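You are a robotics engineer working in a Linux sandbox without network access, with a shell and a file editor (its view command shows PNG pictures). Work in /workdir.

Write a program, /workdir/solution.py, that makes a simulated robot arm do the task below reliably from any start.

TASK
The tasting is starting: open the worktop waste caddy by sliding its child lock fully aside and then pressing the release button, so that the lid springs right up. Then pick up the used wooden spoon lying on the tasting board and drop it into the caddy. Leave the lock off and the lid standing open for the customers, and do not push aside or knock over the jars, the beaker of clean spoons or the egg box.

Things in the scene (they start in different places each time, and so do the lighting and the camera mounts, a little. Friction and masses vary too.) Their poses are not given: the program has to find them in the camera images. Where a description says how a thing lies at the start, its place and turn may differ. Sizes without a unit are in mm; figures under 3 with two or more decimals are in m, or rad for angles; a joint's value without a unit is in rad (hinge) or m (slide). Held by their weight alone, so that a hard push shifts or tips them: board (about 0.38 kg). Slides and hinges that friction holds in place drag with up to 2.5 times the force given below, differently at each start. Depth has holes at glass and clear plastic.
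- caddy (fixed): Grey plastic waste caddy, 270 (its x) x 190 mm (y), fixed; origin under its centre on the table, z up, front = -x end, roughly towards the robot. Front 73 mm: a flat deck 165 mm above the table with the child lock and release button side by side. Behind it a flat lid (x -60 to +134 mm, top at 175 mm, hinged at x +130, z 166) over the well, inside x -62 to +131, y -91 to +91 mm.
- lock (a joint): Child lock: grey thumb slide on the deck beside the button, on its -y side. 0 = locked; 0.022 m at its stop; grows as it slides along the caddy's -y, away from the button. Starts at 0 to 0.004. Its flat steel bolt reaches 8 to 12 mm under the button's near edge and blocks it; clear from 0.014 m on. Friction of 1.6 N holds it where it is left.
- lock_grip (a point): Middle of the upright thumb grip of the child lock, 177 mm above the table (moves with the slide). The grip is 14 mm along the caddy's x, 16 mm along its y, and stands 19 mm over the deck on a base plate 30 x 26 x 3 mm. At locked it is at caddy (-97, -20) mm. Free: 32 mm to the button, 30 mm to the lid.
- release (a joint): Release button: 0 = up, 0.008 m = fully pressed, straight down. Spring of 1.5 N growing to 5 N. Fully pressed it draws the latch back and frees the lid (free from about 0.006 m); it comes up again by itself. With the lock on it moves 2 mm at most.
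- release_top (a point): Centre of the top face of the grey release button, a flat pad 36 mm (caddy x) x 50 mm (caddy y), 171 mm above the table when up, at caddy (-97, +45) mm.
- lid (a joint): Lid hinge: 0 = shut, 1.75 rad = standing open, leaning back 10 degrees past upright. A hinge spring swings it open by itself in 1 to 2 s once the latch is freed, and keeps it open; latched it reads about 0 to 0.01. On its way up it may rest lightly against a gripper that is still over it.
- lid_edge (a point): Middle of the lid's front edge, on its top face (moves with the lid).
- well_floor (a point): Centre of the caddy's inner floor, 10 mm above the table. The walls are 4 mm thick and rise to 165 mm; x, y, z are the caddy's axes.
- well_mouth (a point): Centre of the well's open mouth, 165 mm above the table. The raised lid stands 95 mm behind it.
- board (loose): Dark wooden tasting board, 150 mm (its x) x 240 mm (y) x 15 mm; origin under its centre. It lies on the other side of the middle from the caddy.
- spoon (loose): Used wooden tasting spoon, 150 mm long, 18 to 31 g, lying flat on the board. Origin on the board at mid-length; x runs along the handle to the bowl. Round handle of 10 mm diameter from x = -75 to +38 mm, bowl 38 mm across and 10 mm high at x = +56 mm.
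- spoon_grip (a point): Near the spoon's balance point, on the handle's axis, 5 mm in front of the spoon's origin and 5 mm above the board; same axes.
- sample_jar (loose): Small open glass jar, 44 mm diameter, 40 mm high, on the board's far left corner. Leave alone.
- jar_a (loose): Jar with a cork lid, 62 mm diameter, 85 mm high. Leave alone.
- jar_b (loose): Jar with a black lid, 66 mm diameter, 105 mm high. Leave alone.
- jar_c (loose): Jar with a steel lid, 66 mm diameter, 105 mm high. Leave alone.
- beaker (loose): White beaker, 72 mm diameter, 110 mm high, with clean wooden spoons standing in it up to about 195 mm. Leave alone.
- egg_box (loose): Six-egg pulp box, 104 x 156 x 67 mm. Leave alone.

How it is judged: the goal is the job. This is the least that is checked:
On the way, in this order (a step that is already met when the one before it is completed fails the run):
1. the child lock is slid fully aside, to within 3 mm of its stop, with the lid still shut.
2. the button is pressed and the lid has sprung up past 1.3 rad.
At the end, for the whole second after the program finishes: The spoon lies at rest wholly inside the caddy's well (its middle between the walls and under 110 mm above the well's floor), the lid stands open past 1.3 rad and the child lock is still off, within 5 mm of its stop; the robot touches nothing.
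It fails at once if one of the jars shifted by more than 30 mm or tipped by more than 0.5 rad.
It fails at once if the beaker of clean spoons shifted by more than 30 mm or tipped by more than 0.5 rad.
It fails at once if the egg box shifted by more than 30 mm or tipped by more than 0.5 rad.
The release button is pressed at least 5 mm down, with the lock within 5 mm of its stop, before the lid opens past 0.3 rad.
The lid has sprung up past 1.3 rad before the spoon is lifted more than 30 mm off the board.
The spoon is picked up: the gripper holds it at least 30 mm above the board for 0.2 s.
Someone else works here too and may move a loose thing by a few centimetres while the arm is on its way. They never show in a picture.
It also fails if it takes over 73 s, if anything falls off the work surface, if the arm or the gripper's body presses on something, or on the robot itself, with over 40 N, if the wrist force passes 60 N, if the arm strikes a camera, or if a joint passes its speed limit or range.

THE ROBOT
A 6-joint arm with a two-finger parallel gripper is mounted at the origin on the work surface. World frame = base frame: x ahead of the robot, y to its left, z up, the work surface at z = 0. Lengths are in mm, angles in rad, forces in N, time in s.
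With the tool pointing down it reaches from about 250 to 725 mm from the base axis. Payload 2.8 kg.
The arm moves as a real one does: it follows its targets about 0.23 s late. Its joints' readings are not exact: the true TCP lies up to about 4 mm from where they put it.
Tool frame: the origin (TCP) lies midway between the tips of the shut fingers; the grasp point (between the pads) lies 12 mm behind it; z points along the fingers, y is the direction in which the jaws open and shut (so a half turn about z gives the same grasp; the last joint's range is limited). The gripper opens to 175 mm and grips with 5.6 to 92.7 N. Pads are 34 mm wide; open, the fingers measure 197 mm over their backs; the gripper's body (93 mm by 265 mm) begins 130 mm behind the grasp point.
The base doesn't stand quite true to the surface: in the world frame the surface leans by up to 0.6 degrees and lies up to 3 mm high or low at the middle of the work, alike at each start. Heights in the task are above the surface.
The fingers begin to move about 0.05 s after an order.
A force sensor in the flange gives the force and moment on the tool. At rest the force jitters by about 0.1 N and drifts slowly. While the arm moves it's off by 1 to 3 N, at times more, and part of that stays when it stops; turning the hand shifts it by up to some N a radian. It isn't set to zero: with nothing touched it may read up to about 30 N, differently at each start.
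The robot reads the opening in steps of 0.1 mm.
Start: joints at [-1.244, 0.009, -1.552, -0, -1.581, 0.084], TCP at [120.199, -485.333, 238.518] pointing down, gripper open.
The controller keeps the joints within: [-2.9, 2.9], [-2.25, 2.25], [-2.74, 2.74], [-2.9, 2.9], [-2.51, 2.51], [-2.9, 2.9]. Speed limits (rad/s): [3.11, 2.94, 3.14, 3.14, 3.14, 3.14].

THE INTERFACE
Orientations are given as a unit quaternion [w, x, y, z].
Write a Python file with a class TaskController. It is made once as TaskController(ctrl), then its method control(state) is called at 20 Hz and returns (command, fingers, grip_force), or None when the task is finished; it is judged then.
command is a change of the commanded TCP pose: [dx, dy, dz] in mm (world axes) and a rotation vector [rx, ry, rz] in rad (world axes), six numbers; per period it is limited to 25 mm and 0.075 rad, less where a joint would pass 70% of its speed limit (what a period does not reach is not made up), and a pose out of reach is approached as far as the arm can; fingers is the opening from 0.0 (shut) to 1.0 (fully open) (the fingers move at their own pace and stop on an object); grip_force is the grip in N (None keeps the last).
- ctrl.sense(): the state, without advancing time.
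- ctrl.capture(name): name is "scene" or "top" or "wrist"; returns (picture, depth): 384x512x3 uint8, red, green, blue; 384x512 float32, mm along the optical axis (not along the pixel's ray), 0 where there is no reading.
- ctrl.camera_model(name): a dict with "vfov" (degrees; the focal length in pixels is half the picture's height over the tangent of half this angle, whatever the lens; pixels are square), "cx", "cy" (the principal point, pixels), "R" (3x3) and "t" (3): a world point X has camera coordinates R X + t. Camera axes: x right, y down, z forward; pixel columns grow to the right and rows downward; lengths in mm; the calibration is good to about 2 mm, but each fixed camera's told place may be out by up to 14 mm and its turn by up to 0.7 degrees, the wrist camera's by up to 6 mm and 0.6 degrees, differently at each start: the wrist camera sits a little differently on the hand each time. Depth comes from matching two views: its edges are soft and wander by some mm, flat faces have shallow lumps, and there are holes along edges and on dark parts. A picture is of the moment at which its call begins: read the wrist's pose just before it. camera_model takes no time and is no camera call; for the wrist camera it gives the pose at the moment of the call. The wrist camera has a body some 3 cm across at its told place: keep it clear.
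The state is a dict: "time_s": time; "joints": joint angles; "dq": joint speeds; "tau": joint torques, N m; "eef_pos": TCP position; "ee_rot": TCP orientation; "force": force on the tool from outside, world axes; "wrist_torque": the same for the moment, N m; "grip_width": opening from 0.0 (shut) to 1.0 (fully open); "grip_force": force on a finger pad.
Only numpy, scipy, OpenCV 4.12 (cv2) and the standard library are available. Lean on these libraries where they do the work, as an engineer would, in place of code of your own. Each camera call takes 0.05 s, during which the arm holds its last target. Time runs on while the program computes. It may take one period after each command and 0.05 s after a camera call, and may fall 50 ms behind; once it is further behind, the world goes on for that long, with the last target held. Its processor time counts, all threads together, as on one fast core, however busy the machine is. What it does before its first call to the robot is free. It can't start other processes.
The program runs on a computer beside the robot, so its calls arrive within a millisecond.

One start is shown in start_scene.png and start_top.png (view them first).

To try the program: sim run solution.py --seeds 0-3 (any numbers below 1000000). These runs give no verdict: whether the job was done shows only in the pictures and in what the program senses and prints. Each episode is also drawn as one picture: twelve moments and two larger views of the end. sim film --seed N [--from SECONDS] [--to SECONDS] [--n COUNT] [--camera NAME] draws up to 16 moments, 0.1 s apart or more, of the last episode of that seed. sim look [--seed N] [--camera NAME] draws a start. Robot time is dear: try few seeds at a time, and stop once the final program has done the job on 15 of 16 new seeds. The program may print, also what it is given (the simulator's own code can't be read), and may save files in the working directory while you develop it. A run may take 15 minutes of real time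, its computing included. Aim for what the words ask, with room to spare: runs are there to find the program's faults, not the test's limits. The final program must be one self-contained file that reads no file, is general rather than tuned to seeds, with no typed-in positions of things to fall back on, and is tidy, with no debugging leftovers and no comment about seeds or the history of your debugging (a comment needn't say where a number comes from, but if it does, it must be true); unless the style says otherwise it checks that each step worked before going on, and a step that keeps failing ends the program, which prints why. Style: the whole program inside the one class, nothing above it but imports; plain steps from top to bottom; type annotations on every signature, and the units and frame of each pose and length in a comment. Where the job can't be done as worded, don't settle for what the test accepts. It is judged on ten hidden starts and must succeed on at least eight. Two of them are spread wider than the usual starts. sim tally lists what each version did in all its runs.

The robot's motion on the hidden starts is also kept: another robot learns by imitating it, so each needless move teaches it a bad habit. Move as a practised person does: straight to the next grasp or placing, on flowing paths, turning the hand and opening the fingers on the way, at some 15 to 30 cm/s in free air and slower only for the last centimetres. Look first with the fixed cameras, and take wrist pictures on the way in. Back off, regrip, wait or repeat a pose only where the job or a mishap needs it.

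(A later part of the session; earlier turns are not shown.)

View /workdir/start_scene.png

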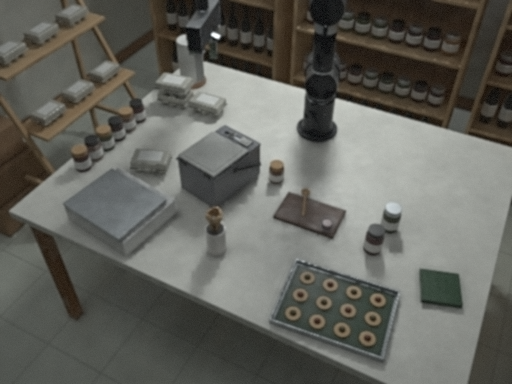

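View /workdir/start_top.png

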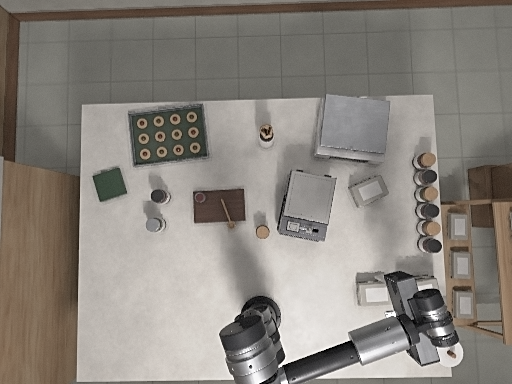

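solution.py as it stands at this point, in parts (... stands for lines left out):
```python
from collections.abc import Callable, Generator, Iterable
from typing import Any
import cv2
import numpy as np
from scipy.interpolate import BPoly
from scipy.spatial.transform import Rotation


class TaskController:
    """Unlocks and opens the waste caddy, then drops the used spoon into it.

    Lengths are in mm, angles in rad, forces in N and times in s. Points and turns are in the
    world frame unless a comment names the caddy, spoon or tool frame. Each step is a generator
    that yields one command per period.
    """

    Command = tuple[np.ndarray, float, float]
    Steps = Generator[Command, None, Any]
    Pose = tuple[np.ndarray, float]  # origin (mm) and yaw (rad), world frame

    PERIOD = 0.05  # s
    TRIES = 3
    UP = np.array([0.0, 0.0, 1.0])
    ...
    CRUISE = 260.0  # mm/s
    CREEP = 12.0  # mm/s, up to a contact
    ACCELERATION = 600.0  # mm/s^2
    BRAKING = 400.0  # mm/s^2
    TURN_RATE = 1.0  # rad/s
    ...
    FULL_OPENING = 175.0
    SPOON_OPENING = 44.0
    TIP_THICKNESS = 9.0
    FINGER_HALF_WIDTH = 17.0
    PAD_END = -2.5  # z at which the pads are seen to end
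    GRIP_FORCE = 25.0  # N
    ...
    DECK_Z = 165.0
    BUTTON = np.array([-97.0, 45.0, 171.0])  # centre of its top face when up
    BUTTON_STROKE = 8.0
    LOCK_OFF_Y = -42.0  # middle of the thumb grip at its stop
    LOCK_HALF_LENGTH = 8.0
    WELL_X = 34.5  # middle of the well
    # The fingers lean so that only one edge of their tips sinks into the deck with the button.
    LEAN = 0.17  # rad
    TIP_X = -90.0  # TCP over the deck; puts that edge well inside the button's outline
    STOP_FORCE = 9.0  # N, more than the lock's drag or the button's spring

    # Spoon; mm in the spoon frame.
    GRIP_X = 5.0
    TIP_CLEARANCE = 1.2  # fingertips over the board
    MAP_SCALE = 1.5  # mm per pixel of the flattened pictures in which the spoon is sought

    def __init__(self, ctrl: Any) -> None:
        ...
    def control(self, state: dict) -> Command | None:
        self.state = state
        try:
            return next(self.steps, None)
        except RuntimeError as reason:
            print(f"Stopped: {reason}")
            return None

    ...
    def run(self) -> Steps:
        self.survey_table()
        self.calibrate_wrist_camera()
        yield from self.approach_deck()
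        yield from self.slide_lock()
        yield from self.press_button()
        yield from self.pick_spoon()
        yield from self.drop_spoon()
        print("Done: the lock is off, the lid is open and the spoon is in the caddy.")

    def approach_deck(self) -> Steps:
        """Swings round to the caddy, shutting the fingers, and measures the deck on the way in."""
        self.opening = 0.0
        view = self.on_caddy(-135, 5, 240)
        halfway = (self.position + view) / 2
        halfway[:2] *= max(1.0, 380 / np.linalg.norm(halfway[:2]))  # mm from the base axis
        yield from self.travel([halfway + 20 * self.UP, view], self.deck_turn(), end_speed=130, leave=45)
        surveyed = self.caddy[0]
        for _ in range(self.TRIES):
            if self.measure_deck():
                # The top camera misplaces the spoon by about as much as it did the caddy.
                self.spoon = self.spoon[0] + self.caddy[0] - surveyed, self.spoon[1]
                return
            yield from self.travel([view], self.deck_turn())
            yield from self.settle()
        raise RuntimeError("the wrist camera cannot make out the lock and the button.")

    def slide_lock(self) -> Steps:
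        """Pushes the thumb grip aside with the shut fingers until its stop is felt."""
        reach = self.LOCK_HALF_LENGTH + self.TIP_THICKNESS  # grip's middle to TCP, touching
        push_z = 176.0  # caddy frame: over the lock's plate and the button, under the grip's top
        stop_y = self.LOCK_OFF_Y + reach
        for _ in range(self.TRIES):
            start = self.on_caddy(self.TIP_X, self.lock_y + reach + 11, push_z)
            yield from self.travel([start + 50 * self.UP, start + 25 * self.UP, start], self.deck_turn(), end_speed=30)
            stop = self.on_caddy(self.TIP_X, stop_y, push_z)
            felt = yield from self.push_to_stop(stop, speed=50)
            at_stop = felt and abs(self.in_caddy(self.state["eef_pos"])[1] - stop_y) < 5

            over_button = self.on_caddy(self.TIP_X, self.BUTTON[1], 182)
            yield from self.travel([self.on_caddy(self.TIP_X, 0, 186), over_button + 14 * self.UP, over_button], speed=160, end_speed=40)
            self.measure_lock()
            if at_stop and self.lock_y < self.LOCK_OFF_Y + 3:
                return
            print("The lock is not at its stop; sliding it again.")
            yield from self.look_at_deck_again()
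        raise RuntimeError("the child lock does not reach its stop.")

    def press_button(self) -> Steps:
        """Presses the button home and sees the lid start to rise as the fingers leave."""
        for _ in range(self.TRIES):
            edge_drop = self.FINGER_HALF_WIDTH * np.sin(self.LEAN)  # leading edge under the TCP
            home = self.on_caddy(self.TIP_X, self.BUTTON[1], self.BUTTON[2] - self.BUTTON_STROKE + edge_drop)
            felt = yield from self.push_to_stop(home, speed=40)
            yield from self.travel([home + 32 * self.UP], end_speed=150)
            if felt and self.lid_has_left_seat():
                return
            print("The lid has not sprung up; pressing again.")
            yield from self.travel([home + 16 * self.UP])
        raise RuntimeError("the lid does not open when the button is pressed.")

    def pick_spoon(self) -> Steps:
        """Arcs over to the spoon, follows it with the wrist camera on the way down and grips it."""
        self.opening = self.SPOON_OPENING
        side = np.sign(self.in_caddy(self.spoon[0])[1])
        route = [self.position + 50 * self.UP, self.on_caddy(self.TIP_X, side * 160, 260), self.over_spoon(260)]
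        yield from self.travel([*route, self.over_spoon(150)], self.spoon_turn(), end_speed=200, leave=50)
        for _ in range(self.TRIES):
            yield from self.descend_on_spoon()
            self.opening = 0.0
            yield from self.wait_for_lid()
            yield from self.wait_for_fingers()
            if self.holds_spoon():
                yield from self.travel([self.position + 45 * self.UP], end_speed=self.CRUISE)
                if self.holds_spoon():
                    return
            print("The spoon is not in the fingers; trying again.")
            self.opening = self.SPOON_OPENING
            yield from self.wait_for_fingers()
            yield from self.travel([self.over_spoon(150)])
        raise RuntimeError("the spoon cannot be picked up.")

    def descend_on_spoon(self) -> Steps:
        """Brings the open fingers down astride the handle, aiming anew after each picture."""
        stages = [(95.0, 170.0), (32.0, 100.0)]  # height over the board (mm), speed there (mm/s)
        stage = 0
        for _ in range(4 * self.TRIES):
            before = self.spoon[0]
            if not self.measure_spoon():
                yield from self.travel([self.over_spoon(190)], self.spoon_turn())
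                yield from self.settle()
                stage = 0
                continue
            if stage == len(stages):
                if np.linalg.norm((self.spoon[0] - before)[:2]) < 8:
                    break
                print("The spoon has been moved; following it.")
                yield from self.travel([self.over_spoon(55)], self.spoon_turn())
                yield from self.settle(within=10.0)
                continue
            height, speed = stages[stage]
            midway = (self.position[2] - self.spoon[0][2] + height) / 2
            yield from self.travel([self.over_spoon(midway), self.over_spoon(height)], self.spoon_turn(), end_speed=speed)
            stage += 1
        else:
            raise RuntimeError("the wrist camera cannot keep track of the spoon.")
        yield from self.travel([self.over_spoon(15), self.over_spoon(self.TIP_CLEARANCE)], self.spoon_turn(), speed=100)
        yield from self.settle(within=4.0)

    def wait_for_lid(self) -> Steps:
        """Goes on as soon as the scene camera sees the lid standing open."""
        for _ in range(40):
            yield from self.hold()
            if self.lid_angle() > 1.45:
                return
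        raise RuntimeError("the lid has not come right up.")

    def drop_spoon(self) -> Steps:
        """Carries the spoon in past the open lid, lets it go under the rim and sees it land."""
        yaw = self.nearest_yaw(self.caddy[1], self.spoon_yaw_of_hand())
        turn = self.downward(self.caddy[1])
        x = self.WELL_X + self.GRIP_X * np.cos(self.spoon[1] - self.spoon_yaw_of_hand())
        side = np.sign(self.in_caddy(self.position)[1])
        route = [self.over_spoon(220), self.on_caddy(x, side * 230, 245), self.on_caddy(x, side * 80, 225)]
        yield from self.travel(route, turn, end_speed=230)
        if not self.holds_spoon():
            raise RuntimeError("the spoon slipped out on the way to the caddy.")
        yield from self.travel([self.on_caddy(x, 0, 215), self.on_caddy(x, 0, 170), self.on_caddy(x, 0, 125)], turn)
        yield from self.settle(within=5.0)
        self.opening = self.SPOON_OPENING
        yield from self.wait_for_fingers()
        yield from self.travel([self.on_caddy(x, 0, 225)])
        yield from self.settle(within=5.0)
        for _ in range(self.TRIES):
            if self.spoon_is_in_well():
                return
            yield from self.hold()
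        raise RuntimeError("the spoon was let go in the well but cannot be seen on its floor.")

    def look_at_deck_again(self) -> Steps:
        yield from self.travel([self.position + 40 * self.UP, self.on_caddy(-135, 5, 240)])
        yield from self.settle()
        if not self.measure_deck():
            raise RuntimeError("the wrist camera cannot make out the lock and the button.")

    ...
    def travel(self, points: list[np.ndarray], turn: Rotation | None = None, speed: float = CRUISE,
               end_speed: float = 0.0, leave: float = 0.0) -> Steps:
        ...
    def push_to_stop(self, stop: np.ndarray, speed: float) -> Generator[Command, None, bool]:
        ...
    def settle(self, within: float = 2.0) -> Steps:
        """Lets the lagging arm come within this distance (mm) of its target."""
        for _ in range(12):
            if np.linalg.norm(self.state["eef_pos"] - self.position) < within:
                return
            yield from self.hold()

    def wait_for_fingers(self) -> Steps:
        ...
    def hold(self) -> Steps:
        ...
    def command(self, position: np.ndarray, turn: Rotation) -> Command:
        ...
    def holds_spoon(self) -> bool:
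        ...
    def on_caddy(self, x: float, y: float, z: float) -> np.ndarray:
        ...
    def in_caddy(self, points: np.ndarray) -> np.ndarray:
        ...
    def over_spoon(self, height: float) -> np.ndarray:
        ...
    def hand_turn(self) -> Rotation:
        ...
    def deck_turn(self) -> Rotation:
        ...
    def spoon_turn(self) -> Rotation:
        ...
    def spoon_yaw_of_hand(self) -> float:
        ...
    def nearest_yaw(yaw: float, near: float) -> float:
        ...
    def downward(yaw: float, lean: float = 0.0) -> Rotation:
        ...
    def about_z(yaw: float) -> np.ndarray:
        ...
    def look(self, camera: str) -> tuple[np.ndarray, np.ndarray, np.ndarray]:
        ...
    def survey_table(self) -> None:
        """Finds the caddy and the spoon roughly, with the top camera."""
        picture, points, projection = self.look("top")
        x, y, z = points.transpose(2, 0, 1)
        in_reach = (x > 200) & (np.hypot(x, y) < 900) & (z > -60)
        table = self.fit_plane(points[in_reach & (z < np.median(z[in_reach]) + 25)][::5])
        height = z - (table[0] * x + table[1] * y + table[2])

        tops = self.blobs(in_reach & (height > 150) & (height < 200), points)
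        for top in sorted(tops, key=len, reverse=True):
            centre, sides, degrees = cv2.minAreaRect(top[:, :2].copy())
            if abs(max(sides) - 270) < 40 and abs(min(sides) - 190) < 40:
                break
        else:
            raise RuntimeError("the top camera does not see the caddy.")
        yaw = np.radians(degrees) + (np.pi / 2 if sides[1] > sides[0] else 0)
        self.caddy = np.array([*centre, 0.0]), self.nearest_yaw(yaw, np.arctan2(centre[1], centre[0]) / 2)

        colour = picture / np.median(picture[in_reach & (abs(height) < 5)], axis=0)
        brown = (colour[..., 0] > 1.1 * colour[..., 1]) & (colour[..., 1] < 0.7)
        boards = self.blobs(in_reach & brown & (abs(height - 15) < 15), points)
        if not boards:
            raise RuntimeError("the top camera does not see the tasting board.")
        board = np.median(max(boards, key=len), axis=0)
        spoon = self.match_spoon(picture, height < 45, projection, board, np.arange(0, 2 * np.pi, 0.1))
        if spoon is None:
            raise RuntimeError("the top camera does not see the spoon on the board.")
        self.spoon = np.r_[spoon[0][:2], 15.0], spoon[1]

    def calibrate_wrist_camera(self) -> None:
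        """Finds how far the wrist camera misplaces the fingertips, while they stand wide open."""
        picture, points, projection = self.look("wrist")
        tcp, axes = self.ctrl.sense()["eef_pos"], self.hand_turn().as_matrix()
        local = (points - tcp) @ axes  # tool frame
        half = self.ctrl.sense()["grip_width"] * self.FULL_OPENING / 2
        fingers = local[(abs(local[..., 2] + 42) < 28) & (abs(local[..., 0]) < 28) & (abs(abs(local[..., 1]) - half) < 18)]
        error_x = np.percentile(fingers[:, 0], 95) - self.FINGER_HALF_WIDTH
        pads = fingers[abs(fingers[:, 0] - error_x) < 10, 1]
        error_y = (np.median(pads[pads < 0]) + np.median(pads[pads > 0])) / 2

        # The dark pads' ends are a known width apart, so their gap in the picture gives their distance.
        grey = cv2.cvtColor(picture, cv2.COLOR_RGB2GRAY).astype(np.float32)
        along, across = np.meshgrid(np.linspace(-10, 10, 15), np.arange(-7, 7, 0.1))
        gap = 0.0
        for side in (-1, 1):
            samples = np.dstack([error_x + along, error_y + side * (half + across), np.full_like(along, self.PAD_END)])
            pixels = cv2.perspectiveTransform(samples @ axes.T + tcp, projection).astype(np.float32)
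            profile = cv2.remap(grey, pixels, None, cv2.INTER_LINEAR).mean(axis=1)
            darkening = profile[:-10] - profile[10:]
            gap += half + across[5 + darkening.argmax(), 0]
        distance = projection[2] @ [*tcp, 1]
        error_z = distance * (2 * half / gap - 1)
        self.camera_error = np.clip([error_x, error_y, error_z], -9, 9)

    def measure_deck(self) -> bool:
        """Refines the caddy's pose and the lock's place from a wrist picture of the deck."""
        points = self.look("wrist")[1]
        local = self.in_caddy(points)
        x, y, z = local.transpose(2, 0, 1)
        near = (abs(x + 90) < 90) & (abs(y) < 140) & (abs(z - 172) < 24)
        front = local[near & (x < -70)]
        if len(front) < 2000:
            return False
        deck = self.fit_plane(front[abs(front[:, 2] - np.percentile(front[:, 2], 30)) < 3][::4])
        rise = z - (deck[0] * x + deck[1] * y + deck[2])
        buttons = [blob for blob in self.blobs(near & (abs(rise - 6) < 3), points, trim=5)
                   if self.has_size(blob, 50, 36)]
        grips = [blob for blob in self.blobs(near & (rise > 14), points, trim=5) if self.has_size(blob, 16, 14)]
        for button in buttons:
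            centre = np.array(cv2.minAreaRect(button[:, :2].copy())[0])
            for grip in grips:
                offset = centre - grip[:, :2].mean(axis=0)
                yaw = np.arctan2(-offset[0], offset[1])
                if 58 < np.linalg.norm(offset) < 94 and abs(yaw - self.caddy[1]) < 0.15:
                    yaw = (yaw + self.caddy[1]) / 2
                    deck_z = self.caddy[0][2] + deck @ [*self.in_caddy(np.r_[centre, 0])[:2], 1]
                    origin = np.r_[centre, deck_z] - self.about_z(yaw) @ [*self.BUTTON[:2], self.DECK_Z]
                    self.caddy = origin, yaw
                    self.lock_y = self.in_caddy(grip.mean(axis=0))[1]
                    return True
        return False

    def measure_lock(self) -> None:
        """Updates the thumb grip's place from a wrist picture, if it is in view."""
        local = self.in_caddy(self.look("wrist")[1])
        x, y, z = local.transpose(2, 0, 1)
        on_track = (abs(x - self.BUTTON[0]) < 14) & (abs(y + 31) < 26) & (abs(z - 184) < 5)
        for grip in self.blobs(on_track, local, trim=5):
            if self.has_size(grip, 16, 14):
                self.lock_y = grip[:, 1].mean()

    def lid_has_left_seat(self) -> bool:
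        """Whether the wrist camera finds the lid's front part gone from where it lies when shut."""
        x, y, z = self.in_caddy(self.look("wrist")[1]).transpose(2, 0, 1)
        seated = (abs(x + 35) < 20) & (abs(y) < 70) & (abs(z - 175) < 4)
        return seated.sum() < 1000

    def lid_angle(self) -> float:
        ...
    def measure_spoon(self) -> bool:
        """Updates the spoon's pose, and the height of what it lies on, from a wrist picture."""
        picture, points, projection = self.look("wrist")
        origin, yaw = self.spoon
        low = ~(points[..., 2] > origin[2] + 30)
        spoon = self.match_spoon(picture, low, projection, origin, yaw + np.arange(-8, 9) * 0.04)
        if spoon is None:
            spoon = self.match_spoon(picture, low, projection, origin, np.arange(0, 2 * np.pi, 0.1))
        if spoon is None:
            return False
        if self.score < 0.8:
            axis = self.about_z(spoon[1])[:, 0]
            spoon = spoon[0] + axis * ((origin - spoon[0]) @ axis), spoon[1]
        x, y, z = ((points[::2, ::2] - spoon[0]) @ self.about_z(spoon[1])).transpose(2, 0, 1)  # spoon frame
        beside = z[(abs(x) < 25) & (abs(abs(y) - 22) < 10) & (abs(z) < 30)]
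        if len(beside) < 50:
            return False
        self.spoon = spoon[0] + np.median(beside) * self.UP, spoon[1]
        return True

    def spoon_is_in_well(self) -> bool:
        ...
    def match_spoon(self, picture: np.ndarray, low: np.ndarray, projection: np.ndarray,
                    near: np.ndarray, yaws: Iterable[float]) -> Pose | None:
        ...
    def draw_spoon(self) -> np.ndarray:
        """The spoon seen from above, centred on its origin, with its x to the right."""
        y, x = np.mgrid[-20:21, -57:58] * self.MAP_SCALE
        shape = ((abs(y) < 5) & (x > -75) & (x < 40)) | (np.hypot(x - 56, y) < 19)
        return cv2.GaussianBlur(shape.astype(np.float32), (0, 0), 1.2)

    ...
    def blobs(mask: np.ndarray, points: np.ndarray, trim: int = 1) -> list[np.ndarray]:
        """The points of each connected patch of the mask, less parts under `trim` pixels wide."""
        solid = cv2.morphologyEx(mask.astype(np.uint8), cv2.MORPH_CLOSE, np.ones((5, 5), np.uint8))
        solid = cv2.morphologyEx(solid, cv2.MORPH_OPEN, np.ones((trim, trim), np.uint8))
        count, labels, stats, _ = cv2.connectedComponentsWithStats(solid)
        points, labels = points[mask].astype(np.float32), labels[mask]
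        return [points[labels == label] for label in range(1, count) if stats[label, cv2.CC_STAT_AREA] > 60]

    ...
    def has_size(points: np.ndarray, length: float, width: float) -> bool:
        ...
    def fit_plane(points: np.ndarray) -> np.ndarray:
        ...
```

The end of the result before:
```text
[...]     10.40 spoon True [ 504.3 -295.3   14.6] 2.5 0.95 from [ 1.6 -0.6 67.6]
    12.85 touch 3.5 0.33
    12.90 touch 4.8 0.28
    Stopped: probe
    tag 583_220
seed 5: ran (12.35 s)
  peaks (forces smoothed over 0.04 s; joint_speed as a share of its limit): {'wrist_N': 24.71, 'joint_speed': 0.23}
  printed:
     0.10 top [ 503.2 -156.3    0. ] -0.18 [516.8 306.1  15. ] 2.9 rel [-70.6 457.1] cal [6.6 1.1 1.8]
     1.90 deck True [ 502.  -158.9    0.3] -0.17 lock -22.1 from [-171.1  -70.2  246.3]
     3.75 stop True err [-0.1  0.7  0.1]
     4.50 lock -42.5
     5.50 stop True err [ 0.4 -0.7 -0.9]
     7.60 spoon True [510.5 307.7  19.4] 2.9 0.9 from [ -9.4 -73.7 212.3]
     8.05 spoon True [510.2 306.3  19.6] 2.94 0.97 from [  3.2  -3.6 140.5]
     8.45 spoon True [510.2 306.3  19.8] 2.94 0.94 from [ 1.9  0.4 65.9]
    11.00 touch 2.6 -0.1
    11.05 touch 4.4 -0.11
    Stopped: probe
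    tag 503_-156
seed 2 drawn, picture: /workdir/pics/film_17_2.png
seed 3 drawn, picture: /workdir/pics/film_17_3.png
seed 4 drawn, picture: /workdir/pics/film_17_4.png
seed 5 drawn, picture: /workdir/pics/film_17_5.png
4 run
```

```bash
cd /workdir; cat > solution.py <<'E'
from collections.abc import Generator, Iterable
from itertools import chain
from typing import Any

import cv2
import numpy as np
from scipy.interpolate import BPoly
from scipy.spatial.transform import Rotation


class TaskController:
    """Unlocks and opens the waste caddy, then drops the used spoon into it.

    Lengths are in mm, speeds in mm/s, angles in rad, forces in N and times in s. Points and turns
    are in the world frame unless a comment names the caddy, spoon or tool frame; `on_caddy` takes
    caddy-frame mm and `over_spoon` mm above the board. Each step that moves the arm is a
    generator that yields one command per period.
    """

    Command = tuple[np.ndarray, float, float]  # TCP change (mm, rad; world axes), fingers, grip (N)
    Steps = Generator[Command, None, None]
    Attempt = Generator[Command, None, bool]
    Pose = tuple[np.ndarray, float]  # origin (mm) and yaw (rad), world frame

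    PERIOD = 0.05  # s
    TRIES = 3
    UP = np.array([0.0, 0.0, 1.0])  # world frame

    # Motion of the TCP.
    CRUISE = 260.0  # mm/s
    CREEP = 12.0  # mm/s, up to a hard stop
    ACCELERATION = 600.0  # mm/s^2
    BRAKING = 400.0  # mm/s^2
    TURN_RATE = 1.0  # rad/s
    STOP_FORCE = 9.0  # N, more than the lock's drag or the button's spring

    # Gripper; mm in the tool frame.
    FULL_OPENING = 175.0
    SPOON_OPENING = 44.0
    TIP_THICKNESS = 9.0  # from the TCP to where the back of a shut finger bears
    FINGER_HALF_WIDTH = 17.0
    PAD_END_Z = -2.5  # where the pads are seen to end
    GRIP_FORCE = 25.0  # N

    # Caddy; mm in the caddy frame.
    DECK_Z = 165.0
    BUTTON = np.array([-97.0, 45.0, 171.0])  # centre of its top face when up
    BUTTON_STROKE = 8.0
    LOCK_OFF_Y = -42.0  # middle of the thumb grip at its stop
    LOCK_HALF_LENGTH = 8.0
    WELL_X = 34.5  # middle of the well
    DECK_VIEW = (-135.0, 5.0, 240.0)  # TCP place from which the wrist camera sees the whole deck
    # The fingers lean so that only one edge of their tips sinks into the deck with the button.
    LEAN = 0.17  # rad
    TIP_X = -90.0  # TCP over the deck; puts that edge well inside the button's outline

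    # Spoon; mm in the spoon frame.
    GRIP_X = 5.0
    TIP_CLEARANCE = 0.9  # fingertips over the board when gripping
    MAP_SCALE = 1.5  # mm per pixel of the flattened pictures in which the spoon is sought

    def __init__(self, ctrl: Any) -> None:
        self.ctrl = ctrl
        self.spoon_shape = self.draw_spoon()
        self.state = ctrl.sense()
        self.position = np.array(self.state["eef_pos"])  # commanded TCP, mm, world frame
        self.turn = self.hand_turn()  # commanded orientation, world frame
        self.velocity = np.zeros(3)  # commanded, mm/s, world frame
        self.opening = self.FULL_OPENING  # commanded, mm
        self.command_time = self.state["time_s"]  # s
        self.camera_error = np.zeros(3)  # seen minus true place of the fingertips, mm, tool frame
        self.caddy: TaskController.Pose
        self.spoon: TaskController.Pose
        self.lock_y: float  # middle of the thumb grip, mm, caddy frame
        self.steps = self.run()

    def control(self, state: dict) -> Command | None:
        self.state = state
        try:
            return next(self.steps, None)
        except RuntimeError as reason:
            print(f"Stopped: {reason}")
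            return None

    # ---------------------------------------------------------------- the job

    def run(self) -> Steps:
        self.survey_table()
        self.calibrate_wrist_camera()
        yield from self.approach_deck()
        yield from self.slide_lock()
        yield from self.press_button()
        yield from self.pick_spoon()
        yield from self.drop_spoon()
        print("Done: the lock is off, the lid is open and the spoon is in the caddy.")

    def approach_deck(self) -> Steps:
        """Swings round to the caddy, shutting the fingers, and measures the deck on the way in."""
        self.opening = 0.0
        view = self.on_caddy(*self.DECK_VIEW)
        halfway = (self.position + view) / 2 + 20 * self.UP
        halfway[:2] *= max(1.0, 380 / np.linalg.norm(halfway[:2]))  # at least 380 mm from the base axis
        yield from self.travel([halfway, view], self.deck_turn(), end_speed=130, leave=45)
        surveyed = self.caddy[0]
        if not self.measure_deck():
            yield from self.look_at_deck_again()
        # The top camera misplaces the spoon by about as much as it did the caddy.
        self.spoon = self.spoon[0] + self.caddy[0] - surveyed, self.spoon[1]

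    def look_at_deck_again(self) -> Steps:
        """Measures the deck with the arm at rest above it."""
        yield from self.travel([self.position + 30 * self.UP, self.on_caddy(*self.DECK_VIEW)], self.deck_turn())
        yield from self.settle()
        if not any(self.measure_deck() for _ in range(self.TRIES)):
            raise RuntimeError("the wrist camera cannot make out the lock and the button.")

    def slide_lock(self) -> Steps:
        """Pushes the thumb grip aside until its stop is felt, and goes on to just over the button."""
        reach = self.LOCK_HALF_LENGTH + self.TIP_THICKNESS  # mm from the grip's middle to the TCP
        stop_y = self.LOCK_OFF_Y + reach  # mm, caddy frame
        push_z = 177.0  # mm, caddy frame: over the lock's plate and the button, under the grip's top
        for _ in range(self.TRIES):
            start = self.on_caddy(self.TIP_X, self.lock_y + reach + 9, push_z)
            route = [start + 50 * self.UP, start + 25 * self.UP, start]
            yield from self.travel(route, self.deck_turn(), end_speed=30)
            felt = yield from self.push_to_stop(self.on_caddy(self.TIP_X, stop_y, push_z), speed=50)
            at_stop = felt and abs(self.in_caddy(self.state["eef_pos"])[1] - stop_y) < 5

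            over_button = self.on_caddy(self.TIP_X, self.BUTTON[1], 183)
            route = [self.on_caddy(self.TIP_X, 0, 186), over_button + 14 * self.UP, over_button]
            yield from self.travel(route, speed=160, end_speed=40)
            self.measure_lock()
            if at_stop and self.lock_y < self.LOCK_OFF_Y + 3:
                return
            print("The lock is not at its stop.")
            yield from self.look_at_deck_again()
        raise RuntimeError("the child lock does not reach its stop.")

    def press_button(self) -> Steps:
        """Presses the button home and sees the lid rise as the fingers leave."""
        edge_drop = self.FINGER_HALF_WIDTH * np.sin(self.LEAN)  # mm from the TCP down to the low edge
        home = self.on_caddy(self.TIP_X, self.BUTTON[1], self.BUTTON[2] - self.BUTTON_STROKE + edge_drop)
        for _ in range(self.TRIES):
            yield from self.push_to_stop(home, speed=40)
            yield from self.travel([home + 32 * self.UP], end_speed=150)
            if self.lid_has_left_seat():
                return
            print("The lid has not sprung up.")
            yield from self.hold()
            yield from self.travel([home + 16 * self.UP])
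            yield from self.settle()
        raise RuntimeError("the lid does not open when the button is pressed.")

    def pick_spoon(self) -> Steps:
        """Arcs over to the spoon, clear of the lid, grips its handle and lifts it off the board."""
        self.opening = self.SPOON_OPENING
        side = np.sign(self.in_caddy(self.spoon[0])[1])
        route = [self.position + 50 * self.UP, self.on_caddy(self.TIP_X, side * 160, 260),
                 self.over_spoon(260), self.over_spoon(150)]
        yield from self.travel(route, self.spoon_turn(), end_speed=200, leave=40)
        for _ in range(self.TRIES):
            if (yield from self.descend_on_spoon()):
                self.opening = 0.0
                yield from self.wait_for_lid()
                yield from self.wait_for_fingers()
                if self.holds_spoon():
                    yield from self.travel([self.position + 60 * self.UP], end_speed=self.CRUISE)
                if self.holds_spoon():
                    return
            print("The spoon is not in the fingers.")
            self.opening = self.SPOON_OPENING
            yield from self.travel([self.over_spoon(130)])
            yield from self.settle(within=10)
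        raise RuntimeError("the spoon cannot be picked up.")

    def descend_on_spoon(self) -> Attempt:
        """Brings the open fingers down astride the handle, aiming anew after each wrist picture."""
        stages = [(95.0, 170.0), (45.0, 120.0), (18.0, 80.0)]  # mm over the board, mm/s there
        stage = 0
        for _ in range(5 * self.TRIES):
            expected = self.spoon[0]
            if not self.measure_spoon():
                yield from self.travel([self.over_spoon(220)], self.spoon_turn())
                yield from self.settle()
                stage = 0
            elif stage > 1 and np.linalg.norm(self.spoon[0] - expected) > 8:
                print("The spoon has been moved.")
                yield from self.hold()
                route = [np.r_[self.position[:2], self.over_spoon(65)[2]], self.over_spoon(65)]
                yield from self.travel(route, self.spoon_turn())
                stage = 1
            elif stage < len(stages):
                height, speed = stages[stage]
                midway = (self.position[2] - self.spoon[0][2] + height) / 2  # mm over the board
                route = [self.over_spoon(midway), self.over_spoon(height)]
                yield from self.travel(route, self.spoon_turn(), end_speed=speed)
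                stage += 1
            else:
                last_leg = self.travel([self.over_spoon(self.TIP_CLEARANCE)], self.spoon_turn(), speed=80)
                blocked = yield from self.guard(chain(last_leg, self.settle(within=3)), -self.UP, self.STOP_FORCE)
                return not blocked
        raise RuntimeError("the wrist camera cannot keep track of the spoon.")

    def wait_for_lid(self) -> Steps:
        """Goes on as soon as the scene camera sees the lid standing open."""
        for _ in range(40):
            yield from self.hold()
            if self.lid_angle() > 1.45:
                return
        raise RuntimeError("the lid has not come right up.")

    def drop_spoon(self) -> Steps:
        """Carries the spoon in past the open lid, lets it go under the rim and sees that it is in."""
        turn = self.downward(self.caddy[1])
        # The TCP's x (mm, caddy frame) that puts the spoon's middle in the middle of the well.
        x = self.WELL_X + self.GRIP_X * np.cos(self.spoon[1] - self.grip_yaw())
        side = np.sign(self.in_caddy(self.position)[1])
        route = [self.over_spoon(230), self.on_caddy(x, side * 230, 250), self.on_caddy(x, side * 80, 225)]
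        yield from self.travel(route, turn, end_speed=230)
        if not self.holds_spoon():
            raise RuntimeError("the spoon slipped out on the way to the caddy.")
        yield from self.travel([self.on_caddy(x, 0, 215), self.on_caddy(x, 0, 170), self.on_caddy(x, 0, 115)])
        yield from self.settle(within=6)
        self.opening = self.SPOON_OPENING
        yield from self.wait_for_fingers()
        yield from self.travel([self.on_caddy(x, 0, 220)])
        yield from self.settle(within=4)
        if not any(self.spoon_is_in_well() for _ in range(self.TRIES)):
            raise RuntimeError("the spoon was let go in the well but cannot be seen there.")

    # ---------------------------------------------------------------- motion

    def travel(self, points: list[np.ndarray], turn: Rotation | None = None, speed: float = CRUISE,
               end_speed: float = 0.0, leave: float = 0.0) -> Steps:
        """Follows the Bezier curve with these control points (mm, world), flowing on from the last move.

        The hand comes round to `turn` on the way. Speeds are in mm/s. The next move takes over
        `leave` mm before the curve's end.
        """
        pace = np.linalg.norm(self.velocity)  # mm/s
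        lead = min(0.2, np.linalg.norm(points[-1] - self.position) / (3 * pace + 1e-9))  # s of straight-on
        controls = np.array([self.position, self.position + lead * self.velocity, *points])
        curve = BPoly(controls[:, None], [0, 1])(np.linspace(0, 1, 150))
        chords = np.diff(curve, axis=0)
        arc = np.r_[0, np.cumsum(np.linalg.norm(chords, axis=1) + 1e-9)]  # mm along the curve
        length = max(arc[-1] - leave, 1e-3)  # mm
        first_turn = self.turn
        swing = np.zeros(3) if turn is None else (turn * first_turn.inv()).as_rotvec()  # rad, world axes
        speed = min(speed, self.TURN_RATE * length / max(np.linalg.norm(swing), 1e-9))
        done = 0.0  # mm
        while done < length:
            left = max(arc[-1] - done - pace * self.PERIOD / 2, 0.1)  # mm
            pace = min(speed, pace + self.ACCELERATION * self.PERIOD, np.sqrt(end_speed**2 + 2 * self.BRAKING * left))
            # Time lost to a picture is made up in part, within what one command may ask.
            done += pace * np.clip(self.ctrl.sense()["time_s"] - self.command_time, self.PERIOD, 1.4 * self.PERIOD)
            if end_speed == 0:
                done = min(done, length)
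            index = min(np.searchsorted(arc, done), len(chords)) - 1
            heading = chords[index] / (arc[index + 1] - arc[index])
            self.velocity = pace * heading if end_speed > 0 or done < length else np.zeros(3)
            place = curve[index] + heading * (done - arc[index])
            yield self.command(place, Rotation.from_rotvec(swing * min(done / length, 1)) * first_turn)

    def push_to_stop(self, stop: np.ndarray, speed: float) -> Attempt:
        """Pushes straight to a hard stop expected at this TCP place (mm, world); True if it is felt."""
        direction = (stop - self.position) / np.linalg.norm(stop - self.position)
        self.velocity = np.linalg.norm(self.velocity) * direction
        brisk_leg = self.travel([stop - 2 * direction], speed=speed, end_speed=self.CREEP)
        if (yield from self.guard(brisk_leg, direction, 2 * self.STOP_FORCE)):
            return True
        slow_leg = self.travel([stop + 12 * direction], speed=self.CREEP)
        return (yield from self.guard(slow_leg, direction, self.STOP_FORCE))

    def guard(self, moves: Iterable[Command], direction: np.ndarray, limit: float) -> Attempt:
        """Makes the moves, but eases off and returns True if the force against them grows by `limit` N."""
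        before = np.array(self.state["force"])
        for command in moves:
            yield command
            if (before - self.state["force"]) @ direction > limit:
                self.velocity = np.zeros(3)
                yield self.command(self.state["eef_pos"] - direction, self.turn)  # 1 mm short of the contact
                return True
        return False

    def settle(self, within: float = 2.0) -> Steps:
        """Lets the lagging arm come within this distance (mm) of its target."""
        for _ in range(12):
            if np.linalg.norm(self.state["eef_pos"] - self.position) < within:
                return
            yield from self.hold()

    def wait_for_fingers(self) -> Steps:
        """Waits until the fingers are within 4 mm of their opening or have shut on something."""
        for _ in range(20):
            yield from self.hold()
            gripping = self.opening == 0 and self.state["grip_force"] > self.GRIP_FORCE / 2
            if gripping or abs(self.finger_gap() - self.opening) < 4:
                return

    def hold(self) -> Steps:
        self.velocity = np.zeros(3)
        yield self.command(self.position, self.turn)

    def command(self, position: np.ndarray, turn: Rotation) -> Command:
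        """The command that moves the TCP's target to this pose (mm, world)."""
        change = np.r_[position - self.position, (turn * self.turn.inv()).as_rotvec()]
        self.position, self.turn = position, turn
        self.command_time = self.ctrl.sense()["time_s"]
        return change, self.opening / self.FULL_OPENING, self.GRIP_FORCE

    def finger_gap(self) -> float:
        """The measured opening, mm."""
        return self.state["grip_width"] * self.FULL_OPENING

    def holds_spoon(self) -> bool:
        """Whether the fingers have stopped on something about as thick as the 10 mm handle."""
        return 6 < self.finger_gap() < 16

    # ---------------------------------------------------------------- frames

    def on_caddy(self, x: float, y: float, z: float) -> np.ndarray:
        """World point (mm) for a point in the caddy frame (mm)."""
        return self.caddy[0] + self.about_z(self.caddy[1]) @ [x, y, z]

    def in_caddy(self, points: np.ndarray) -> np.ndarray:
        """Caddy-frame points (mm) for world points (mm)."""
        return (points - self.caddy[0]) @ self.about_z(self.caddy[1])

    def over_spoon(self, height: float) -> np.ndarray:
        """World point (mm) this high (mm) over the board at the spoon's balance point."""
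        return self.spoon[0] + self.about_z(self.spoon[1]) @ [self.GRIP_X, 0, height]

    def hand_turn(self) -> Rotation:
        """The tool's measured orientation, world frame."""
        return Rotation.from_quat(self.ctrl.sense()["ee_rot"], scalar_first=True)

    def deck_turn(self) -> Rotation:
        """The tool's orientation for working the lock and the button, world frame."""
        return self.downward(self.caddy[1], self.LEAN)

    def spoon_turn(self) -> Rotation:
        """The tool's orientation for gripping the spoon, world frame."""
        return self.downward(self.grip_yaw())

    def grip_yaw(self) -> float:
        """The tool's yaw (rad, world) along the handle that needs the least turning at the caddy."""
        return self.nearest_yaw(self.spoon[1], self.caddy[1])

    @staticmethod
    def nearest_yaw(yaw: float, near: float) -> float:
        """Of `yaw` and its half turn, the one closer to `near` (all rad)."""
        return near + (yaw - near + np.pi / 2) % np.pi - np.pi / 2

    @staticmethod
    def downward(yaw: float, lean: float = 0.0) -> Rotation:
        """Tool pointing down with its x at this yaw (rad, world), the tips leaning that way (rad)."""
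        return Rotation.from_euler("ZYX", [yaw, -lean, np.pi])

    @staticmethod
    def about_z(yaw: float) -> np.ndarray:
        return Rotation.from_euler("z", yaw).as_matrix()

    # ---------------------------------------------------------------- perception

    def look(self, camera: str) -> tuple[np.ndarray, np.ndarray, np.ndarray]:
        """Picture, world point of each pixel (mm, NaN without depth) and world-to-pixel matrix."""
        model = self.ctrl.camera_model(camera)
        rotation, shift = np.array(model["R"]), np.array(model["t"])  # world to camera frame, mm
        if camera == "wrist":
            shift = shift + rotation @ self.hand_turn().apply(self.camera_error)
        picture, depth = self.ctrl.capture(camera)
        focal = len(depth) / 2 / np.tan(np.radians(model["vfov"]) / 2)  # pixels
        lens = np.array([[focal, 0, model["cx"]], [0, focal, model["cy"]], [0, 0, 1]])
        rows, columns = np.indices(depth.shape, dtype=np.float32)
        depth = np.where(depth > 0, depth, np.float32(np.nan))
        to_world = np.c_[rotation.T @ np.linalg.inv(lens), -rotation.T @ shift]
        points = cv2.transform(cv2.merge([columns * depth, rows * depth, depth]), to_world)
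        return picture, points, lens @ np.c_[rotation, shift]

    def survey_table(self) -> None:
        """Finds the caddy and the spoon roughly, with the top camera."""
        for _ in range(self.TRIES):
            picture, points, projection = self.look("top")
            x, y, z = points.transpose(2, 0, 1)  # mm, world frame
            ahead = (x > 200) & (np.hypot(x, y) < 1000) & (z > -60)
            table = self.fit_plane(points[ahead & (z < np.median(z[ahead]) + 25)][::5])
            height = np.where(ahead, z - (table[0] * x + table[1] * y + table[2]), np.nan)  # mm over the table
            caddy = self.find_caddy(points, height)
            spoon = self.find_spoon(picture, points, height, projection)
            if caddy and spoon:
                self.caddy, self.spoon = caddy, spoon
                return
        raise RuntimeError(f"the top camera does not see the {'spoon on its board' if caddy else 'caddy'}.")

    def find_caddy(self, points: np.ndarray, height: np.ndarray) -> Pose | None:
        """The pose of the 270 x 190 mm top that is about 175 mm high, its front towards the robot."""
        for top in self.blobs(abs(height - 175) < 25, points):
            if self.has_size(top, 270, 190, tolerance=40):
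                centre, sides, degrees = cv2.minAreaRect(top[:, :2].copy())
                yaw = np.radians(degrees) + (np.pi / 2 if sides[1] > sides[0] else 0)
                away = np.arctan2(centre[1], centre[0]) / 2  # rad, between straight ahead and radial
                return np.r_[centre, 0.0], self.nearest_yaw(yaw, away)
        return None

    def find_spoon(self, picture: np.ndarray, points: np.ndarray, height: np.ndarray,
                   projection: np.ndarray) -> Pose | None:
        """The spoon's pose on the largest dark brown patch that is about 15 mm high."""
        colour = picture / np.median(picture[abs(height) < 5], axis=0)  # as a share of the table's
        brown = (colour[..., 0] > 1.1 * colour[..., 1]) & (colour[..., 1] < 0.7)
        boards = self.blobs(brown & (abs(height - 15) < 15), points)
        if not boards:
            return None
        board = np.median(max(boards, key=len), axis=0)  # mm, world frame
        (origin, yaw), score = self.match_spoon(picture, height > 45, projection, board, np.arange(0, 2 * np.pi, 0.1))
        return (np.r_[origin[:2], 15.0], yaw) if score > 0.5 else None

    def calibrate_wrist_camera(self) -> None:
        """Finds how far the wrist camera misplaces the fingertips, while they stand wide open."""
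        picture, points, projection = self.look("wrist")
        tcp, axes = self.ctrl.sense()["eef_pos"], self.hand_turn().as_matrix()
        half = self.finger_gap() / 2  # mm
        x, y, z = ((points - tcp) @ axes).transpose(2, 0, 1)  # mm, tool frame
        fingers = (abs(x) < 28) & (abs(abs(y) - half) < 18) & (abs(z + 42) < 28)
        error_x = np.percentile(x[fingers], 95) - self.FINGER_HALF_WIDTH
        pads = y[fingers & (abs(x - error_x) < 10)]
        error_y = (np.median(pads[pads < 0]) + np.median(pads[pads > 0])) / 2

        # The dark pads' ends are a known width apart, so their gap in the picture gives their distance.
        grey = cv2.cvtColor(picture, cv2.COLOR_RGB2GRAY).astype(np.float32)
        along, across = np.meshgrid(np.linspace(-10, 10, 15), np.arange(-7, 7, 0.1))  # mm, tool x and y
        gap = 0.0  # mm
        for side in (-1, 1):
            strip = np.dstack([error_x + along, error_y + side * (half + across), np.full_like(along, self.PAD_END_Z)])
            pixels = cv2.perspectiveTransform(strip @ axes.T + tcp, projection).astype(np.float32)
            profile = cv2.remap(grey, pixels, None, cv2.INTER_LINEAR).mean(axis=1)
            darkening = profile[:-10] - profile[10:]
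            gap += half + across[5 + darkening.argmax(), 0]
        distance = projection[2] @ [*tcp, 1]  # mm along the optical axis
        self.camera_error = np.array([error_x, error_y, distance * (2 * half / gap - 1)])

    def measure_deck(self) -> bool:
        """Refines the caddy's pose and the lock's place from a wrist picture of the deck."""
        points = self.look("wrist")[1]
        local = self.in_caddy(points)
        x, y, z = local.transpose(2, 0, 1)  # mm, caddy frame
        near = (abs(x + 90) < 90) & (abs(y) < 140) & (abs(z - 172) < 24)
        front = local[near & (x < -70)]
        if len(front) < 2000:
            return False
        deck = self.fit_plane(front[abs(front[:, 2] - np.percentile(front[:, 2], 30)) < 3][::4])
        rise = z - (deck[0] * x + deck[1] * y + deck[2])  # mm over the deck
        buttons = [b for b in self.blobs(near & (abs(rise - 6) < 3), points, trim=5) if self.has_size(b, 50, 36)]
        grips = [b for b in self.blobs(near & (rise > 14), points, trim=5) if self.has_size(b, 16, 14)]
        for button in buttons:
            centre = np.array(cv2.minAreaRect(button[:, :2].copy())[0])  # mm, world frame
            for grip in grips:
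                offset = centre - grip[:, :2].mean(axis=0)  # mm, world frame; runs along the caddy's y
                yaw = np.arctan2(-offset[0], offset[1])
                if 58 < np.linalg.norm(offset) < 94 and abs(yaw - self.caddy[1]) < 0.15:
                    yaw = (yaw + self.caddy[1]) / 2
                    deck_z = self.caddy[0][2] + deck @ [*self.in_caddy(np.r_[centre, 0])[:2], 1]  # mm, world
                    self.caddy = np.r_[centre, deck_z] - self.about_z(yaw) @ [*self.BUTTON[:2], self.DECK_Z], yaw
                    self.lock_y = self.in_caddy(grip.mean(axis=0))[1]
                    return True
        return False

    def measure_lock(self) -> None:
        """Updates the thumb grip's place from a wrist picture, if it is in view."""
        local = self.in_caddy(self.look("wrist")[1])
        x, y, z = local.transpose(2, 0, 1)  # mm, caddy frame
        on_track = (abs(x - self.BUTTON[0]) < 14) & (abs(y + 31) < 26) & (abs(z - 184) < 5)
        for grip in self.blobs(on_track, local, trim=5):
            if self.has_size(grip, 16, 14):
                self.lock_y = grip[:, 1].mean()

    def lid_has_left_seat(self) -> bool:
        """Whether the wrist camera finds the lid's front part gone from where it lies when shut."""
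        x, y, z = self.in_caddy(self.look("wrist")[1]).transpose(2, 0, 1)  # mm, caddy frame
        seated = (abs(x + 35) < 20) & (abs(y) < 70) & (abs(z - 175) < 5)
        return seated.sum() < 1000

    def lid_angle(self) -> float:
        """The raised lid's angle (rad), from the slope of its face in the scene camera; 0 if not seen."""
        local = self.in_caddy(self.look("scene")[1])
        x, y, z = local.transpose(2, 0, 1)  # mm, caddy frame
        face = local[(abs(x - 110) < 110) & (abs(y) < 60) & (abs(z - 275) < 55)]
        if len(face) < 60:
            return 0.0
        return np.pi / 2 + np.arctan(self.fit_plane(face[:, ::-1])[0])

    def measure_spoon(self) -> bool:
        """Updates the spoon's pose, and the height of what it lies on, from a wrist picture."""
        picture, points, projection = self.look("wrist")
        expected, expected_yaw = self.spoon
        tall = points[..., 2] > expected[2] + 30  # mm, world frame
        for yaws in (expected_yaw + np.arange(-8, 9) * 0.04, np.arange(0, 2 * np.pi, 0.1)):
            (origin, yaw), score = self.match_spoon(picture, tall, projection, expected, yaws)
            if score > 0.5:
                break
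        else:
            return False
        axes = self.about_z(yaw)
        if score < 0.8:  # With the bowl hidden by a finger, the match says little along the handle.
            origin = origin + axes[:, 0] * ((expected - origin) @ axes[:, 0])
        x, y, z = ((points[::2, ::2] - origin) @ axes).transpose(2, 0, 1)  # mm, spoon frame
        beside = z[(abs(x + 10) < 30) & (abs(abs(y) - 20) < 10) & (abs(z + 10) < 20)]
        if len(beside) < 50:
            return False
        self.spoon = origin + np.median(beside) * self.UP, yaw
        return True

    def spoon_is_in_well(self) -> bool:
        """Whether the wrist camera sees the spoon's yellow wood down in the grey well."""
        picture, points, _ = self.look("wrist")
        x, y, z = self.in_caddy(points).transpose(2, 0, 1)  # mm, caddy frame
        inside = picture[(abs(x - self.WELL_X) < 96) & (abs(y) < 91) & (z > 0) & (z < 110)]
        yellowness = inside[:, 1] / (inside[:, 2] + 1.0)
        return len(inside) > 0 and (yellowness > 1.2 * np.median(yellowness)).sum() > 300

    def match_spoon(self, picture: np.ndarray, ignore: np.ndarray, projection: np.ndarray,
                    near: np.ndarray, yaws: Iterable[float]) -> tuple[Pose, float]:
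        """Matches the spoon's outline to what is yellow round and level with `near` (mm, world).

        Returns the best pose among these yaws (rad, world) and its correlation.
        """
        yellow = picture[..., 1].astype(np.float32) - picture[..., 2]
        yellow[ignore] = np.median(yellow[::4, ::4])
        margin = 60  # pixels of search each way
        size = np.array(self.spoon_shape.shape[::-1]) + 2 * margin
        matches = []
        for yaw in yaws:
            axes = self.about_z(yaw)[:, :2] * self.MAP_SCALE  # mm per pixel, world frame
            corner = near + 6 * self.UP - axes @ (size - 1) / 2  # mm, world frame; level with the handle
            to_picture = projection @ np.r_[np.c_[axes, corner], [[0, 0, 1]]]
            flat = cv2.warpPerspective(yellow, to_picture, size, flags=cv2.INTER_LINEAR | cv2.WARP_INVERSE_MAP,
                                       borderMode=cv2.BORDER_REPLICATE)
            _, score, _, place = cv2.minMaxLoc(cv2.matchTemplate(flat, self.spoon_shape, cv2.TM_CCOEFF_NORMED))
            matches.append(((near + axes @ (np.array(place) - margin), yaw), score))
        return max(matches, key=lambda match: match[1])

    def draw_spoon(self) -> np.ndarray:
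        """The spoon seen from above, centred on its origin, with its x to the right."""
        y, x = np.mgrid[-20:21, -57:58] * self.MAP_SCALE  # mm, spoon frame
        shape = ((abs(y) < 5) & (x > -75) & (x < 40)) | (np.hypot(x - 56, y) < 19)
        return cv2.GaussianBlur(shape.astype(np.float32), (0, 0), 1.2)

    @staticmethod
    def blobs(mask: np.ndarray, points: np.ndarray, trim: int = 1) -> list[np.ndarray]:
        """The points of each connected patch of the mask, less parts under `trim` pixels wide."""
        solid = cv2.morphologyEx(mask.astype(np.uint8), cv2.MORPH_CLOSE, np.ones((5, 5), np.uint8))
        solid = cv2.morphologyEx(solid, cv2.MORPH_OPEN, np.ones((trim, trim), np.uint8))
        count, labels = cv2.connectedComponents(solid)
        points, labels = points[mask].astype(np.float32), labels[mask]
        patches = (points[labels == label] for label in range(1, count))
        return [patch for patch in patches if len(patch) > 60]

    @staticmethod
    def has_size(points: np.ndarray, length: float, width: float, tolerance: float = 8.0) -> bool:
        """Whether the points, seen from above, fill about this rectangle (all mm)."""
        sides = cv2.minAreaRect(points[:, :2].copy())[1]
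        return abs(max(sides) - length) < tolerance and abs(min(sides) - width) < tolerance

    @staticmethod
    def fit_plane(points: np.ndarray) -> np.ndarray:
        """(a, b, c) of the plane z = a x + b y + c through most of the points, in their frame (mm)."""
        terms = np.c_[points[:, :2], np.ones(len(points))]
        keep = np.ones(len(points), bool)
        for _ in range(5):
            plane = np.linalg.lstsq(terms[keep], points[keep, 2], rcond=None)[0]
            misfit = abs(terms @ plane - points[:, 2])
            keep = misfit <= 3 * np.median(misfit)
        return plane
E
cat >> wrap.txt <<'E'
    def match_spoon(self,*a):
        r=super().match_spoon(*a); self.score=r[1]; return r
    def run(self):
        yield from super().run()
        self.say('end')
        def sp():
            pic,pts,_=self.look('wrist'); L=self.in_caddy(pts); x,y,z=L.transpose(2,0,1)
            ins=(abs(x-34.5)<96)&(abs(y)<91)&(z>0)&(z<110); ye=pic[...,1]/(pic[...,2]+1.); m=ins&(ye>1.2*np.median(ye[ins]))
            return m.sum(),np.median(L[m],0),np.percentile(L[m][:,0],98).round(1)
        self.say('well',*sp())
        for i in range(8): yield from self.hold()
        self.say('well',*sp())
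E
cat > clear.py <<'E'
# kinematic clearance check of the commanded path over a wide spread (no robot time)
import numpy as np
from scipy.spatial.transform import Rotation as Rot
from solution import TaskController as T
rng=np.random.default_rng(0)
class C:
    t=0
    def sense(s): return s.st
class K(T):
    def survey_table(s): pass
    def calibrate_wrist_camera(s): pass
    def measure_deck(s): s.lock_y=-21; return True
    def measure_lock(s): s.lock_y=-42
    def push_to_stop(s,stop,speed):
        yield from s.travel([stop],speed=speed); yield from s.settle(); return True
    def lid_has_left_seat(s): s.open=True; return True
    def lid_angle(s): return 1.75
    def measure_spoon(s): return True
    def holds_spoon(s): s.has=True; return True
    def spoon_is_in_well(s): return True
def box(lo,hi,n): return np.stack(np.meshgrid(*[np.linspace(a,b,k) for a,b,k in zip(lo,hi,n)]),-1).reshape(-1,3)
body=np.r_[box((-47,-133,-142),(47,133,-142),(6,20,1)),box((61,-28,-228),(91,2,-228),(2,2,1))]; fing=box((-17,-33,0),(17,33,-140),(2,2,8)); spoon=box((-80,-19,0),(80,19,0),(9,2,1))
def d(P,lo,hi): return np.linalg.norm(np.maximum(np.maximum(lo-P,P-hi),0),axis=1).min()
out=[]
for it in range(150):
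    side=rng.choice([-1,1]); cad=(np.array([rng.uniform(420,620),side*rng.uniform(100,320),0]),rng.uniform(-.55,.55))
    sp=(np.array([rng.uniform(400,650),-side*rng.uniform(60,380),15]),np.pi+rng.uniform(-.8,.8))
    c=C(); c.st=dict(time_s=0,eef_pos=np.array([120.,-485,238]),ee_rot=np.array([0,.7875,-.6163,0]),force=np.zeros(3),grip_width=0,grip_force=25)
    k=K(c); k.caddy,k.spoon=cad,sp; k.open=k.has=False
    rel=k.in_caddy(sp[0])
    if abs(rel[1])<280: continue
    H=[k.position]*3; p=k.position; m=np.full(5,999.); rmin=999; mx=np.zeros(2)
    import io,contextlib
    with contextlib.redirect_stdout(io.StringIO()):
      while (r:=k.control(c.st)) is not None:
        H.append(k.position); p=p+0.33*(H[-3]-p); c.st={**c.st,'time_s':c.st['time_s']+.05,'eef_pos':p,'grip_width':r[1]}
        mx=np.maximum(mx,[np.linalg.norm(r[0][:3]),np.linalg.norm(r[0][3:])]); rmin=min(rmin,np.hypot(*p[:2]))
        B=k.in_caddy(p+k.turn.apply(body)); F=k.in_caddy(p+k.turn.apply(fing)); S=k.in_caddy(p+k.turn.apply(spoon))
        m[0]=min(m[0],d(B,np.array([-135,-103,0]),np.array([135,103,185])))
        if k.open:
            lid=lambda P:d((P-[130,0,166])@Rot.from_euler('y',1.75).as_matrix(),np.array([-190,-97,-12]),np.array([4,97,10]))
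            m[1]=min(m[1],lid(B)); m[2]=min(m[2],lid(F))
            if k.has:
                m[3]=min(m[3],lid(S))
                m[4]=min(m[4],*[d(S,np.array(a),np.array(b)) for a,b in[((-135,91,0),(135,103,165)),((-135,-103,0),(135,-91,165)),((-135,-95,0),(-62,95,184)),((131,-95,0),(135,95,170))]])
    out.append([*rel[:2],sp[1]-np.pi-cad[1],*m,rmin,*mx,c.st['time_s']])
out=np.array(out); np.set_printoptions(precision=2,suppress=True,linewidth=170)
print('relx rely dyaw body-caddy body-lid finger-lid spoon-lid spoon-wall rmin step rot T'); print(out.min(0)); print(out.max(0)); print(out[np.argsort(out[:,4])[:5]])
E
python3 clear.py
```

```text
relx rely dyaw body-caddy body-lid finger-lid spoon-lid spoon-wall rmin step rot T
[-374.4  -630.25   -1.31   68.66   15.08   55.52    8.01   11.44  289.91   13.      0.01   11.65]
[395.19 669.65   1.22  73.7   29.2   70.99   8.54  11.5  492.34  13.     0.05  16.  ]
[[ 326.2   310.46   -1.03   73.23   15.08   58.64    8.54   11.5   381.21   13.      0.05   13.4 ]
 [ 218.65 -318.3    -0.09   73.44   17.31   67.79    8.01   11.5   319.24   13.      0.02   14.05]
 [ 345.32 -331.81    0.7    73.66   18.15   58.11    8.44   11.5   317.29   13.      0.02   14.4 ]
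 [ 395.19 -370.21   -0.03   73.22   20.62   55.52    8.54   11.5   301.86   13.      0.01   15.15]
 [ 290.85 -444.34   -0.23   73.31   23.08   67.24    8.49   11.5   310.32   13.      0.02   14.9 ]]
```

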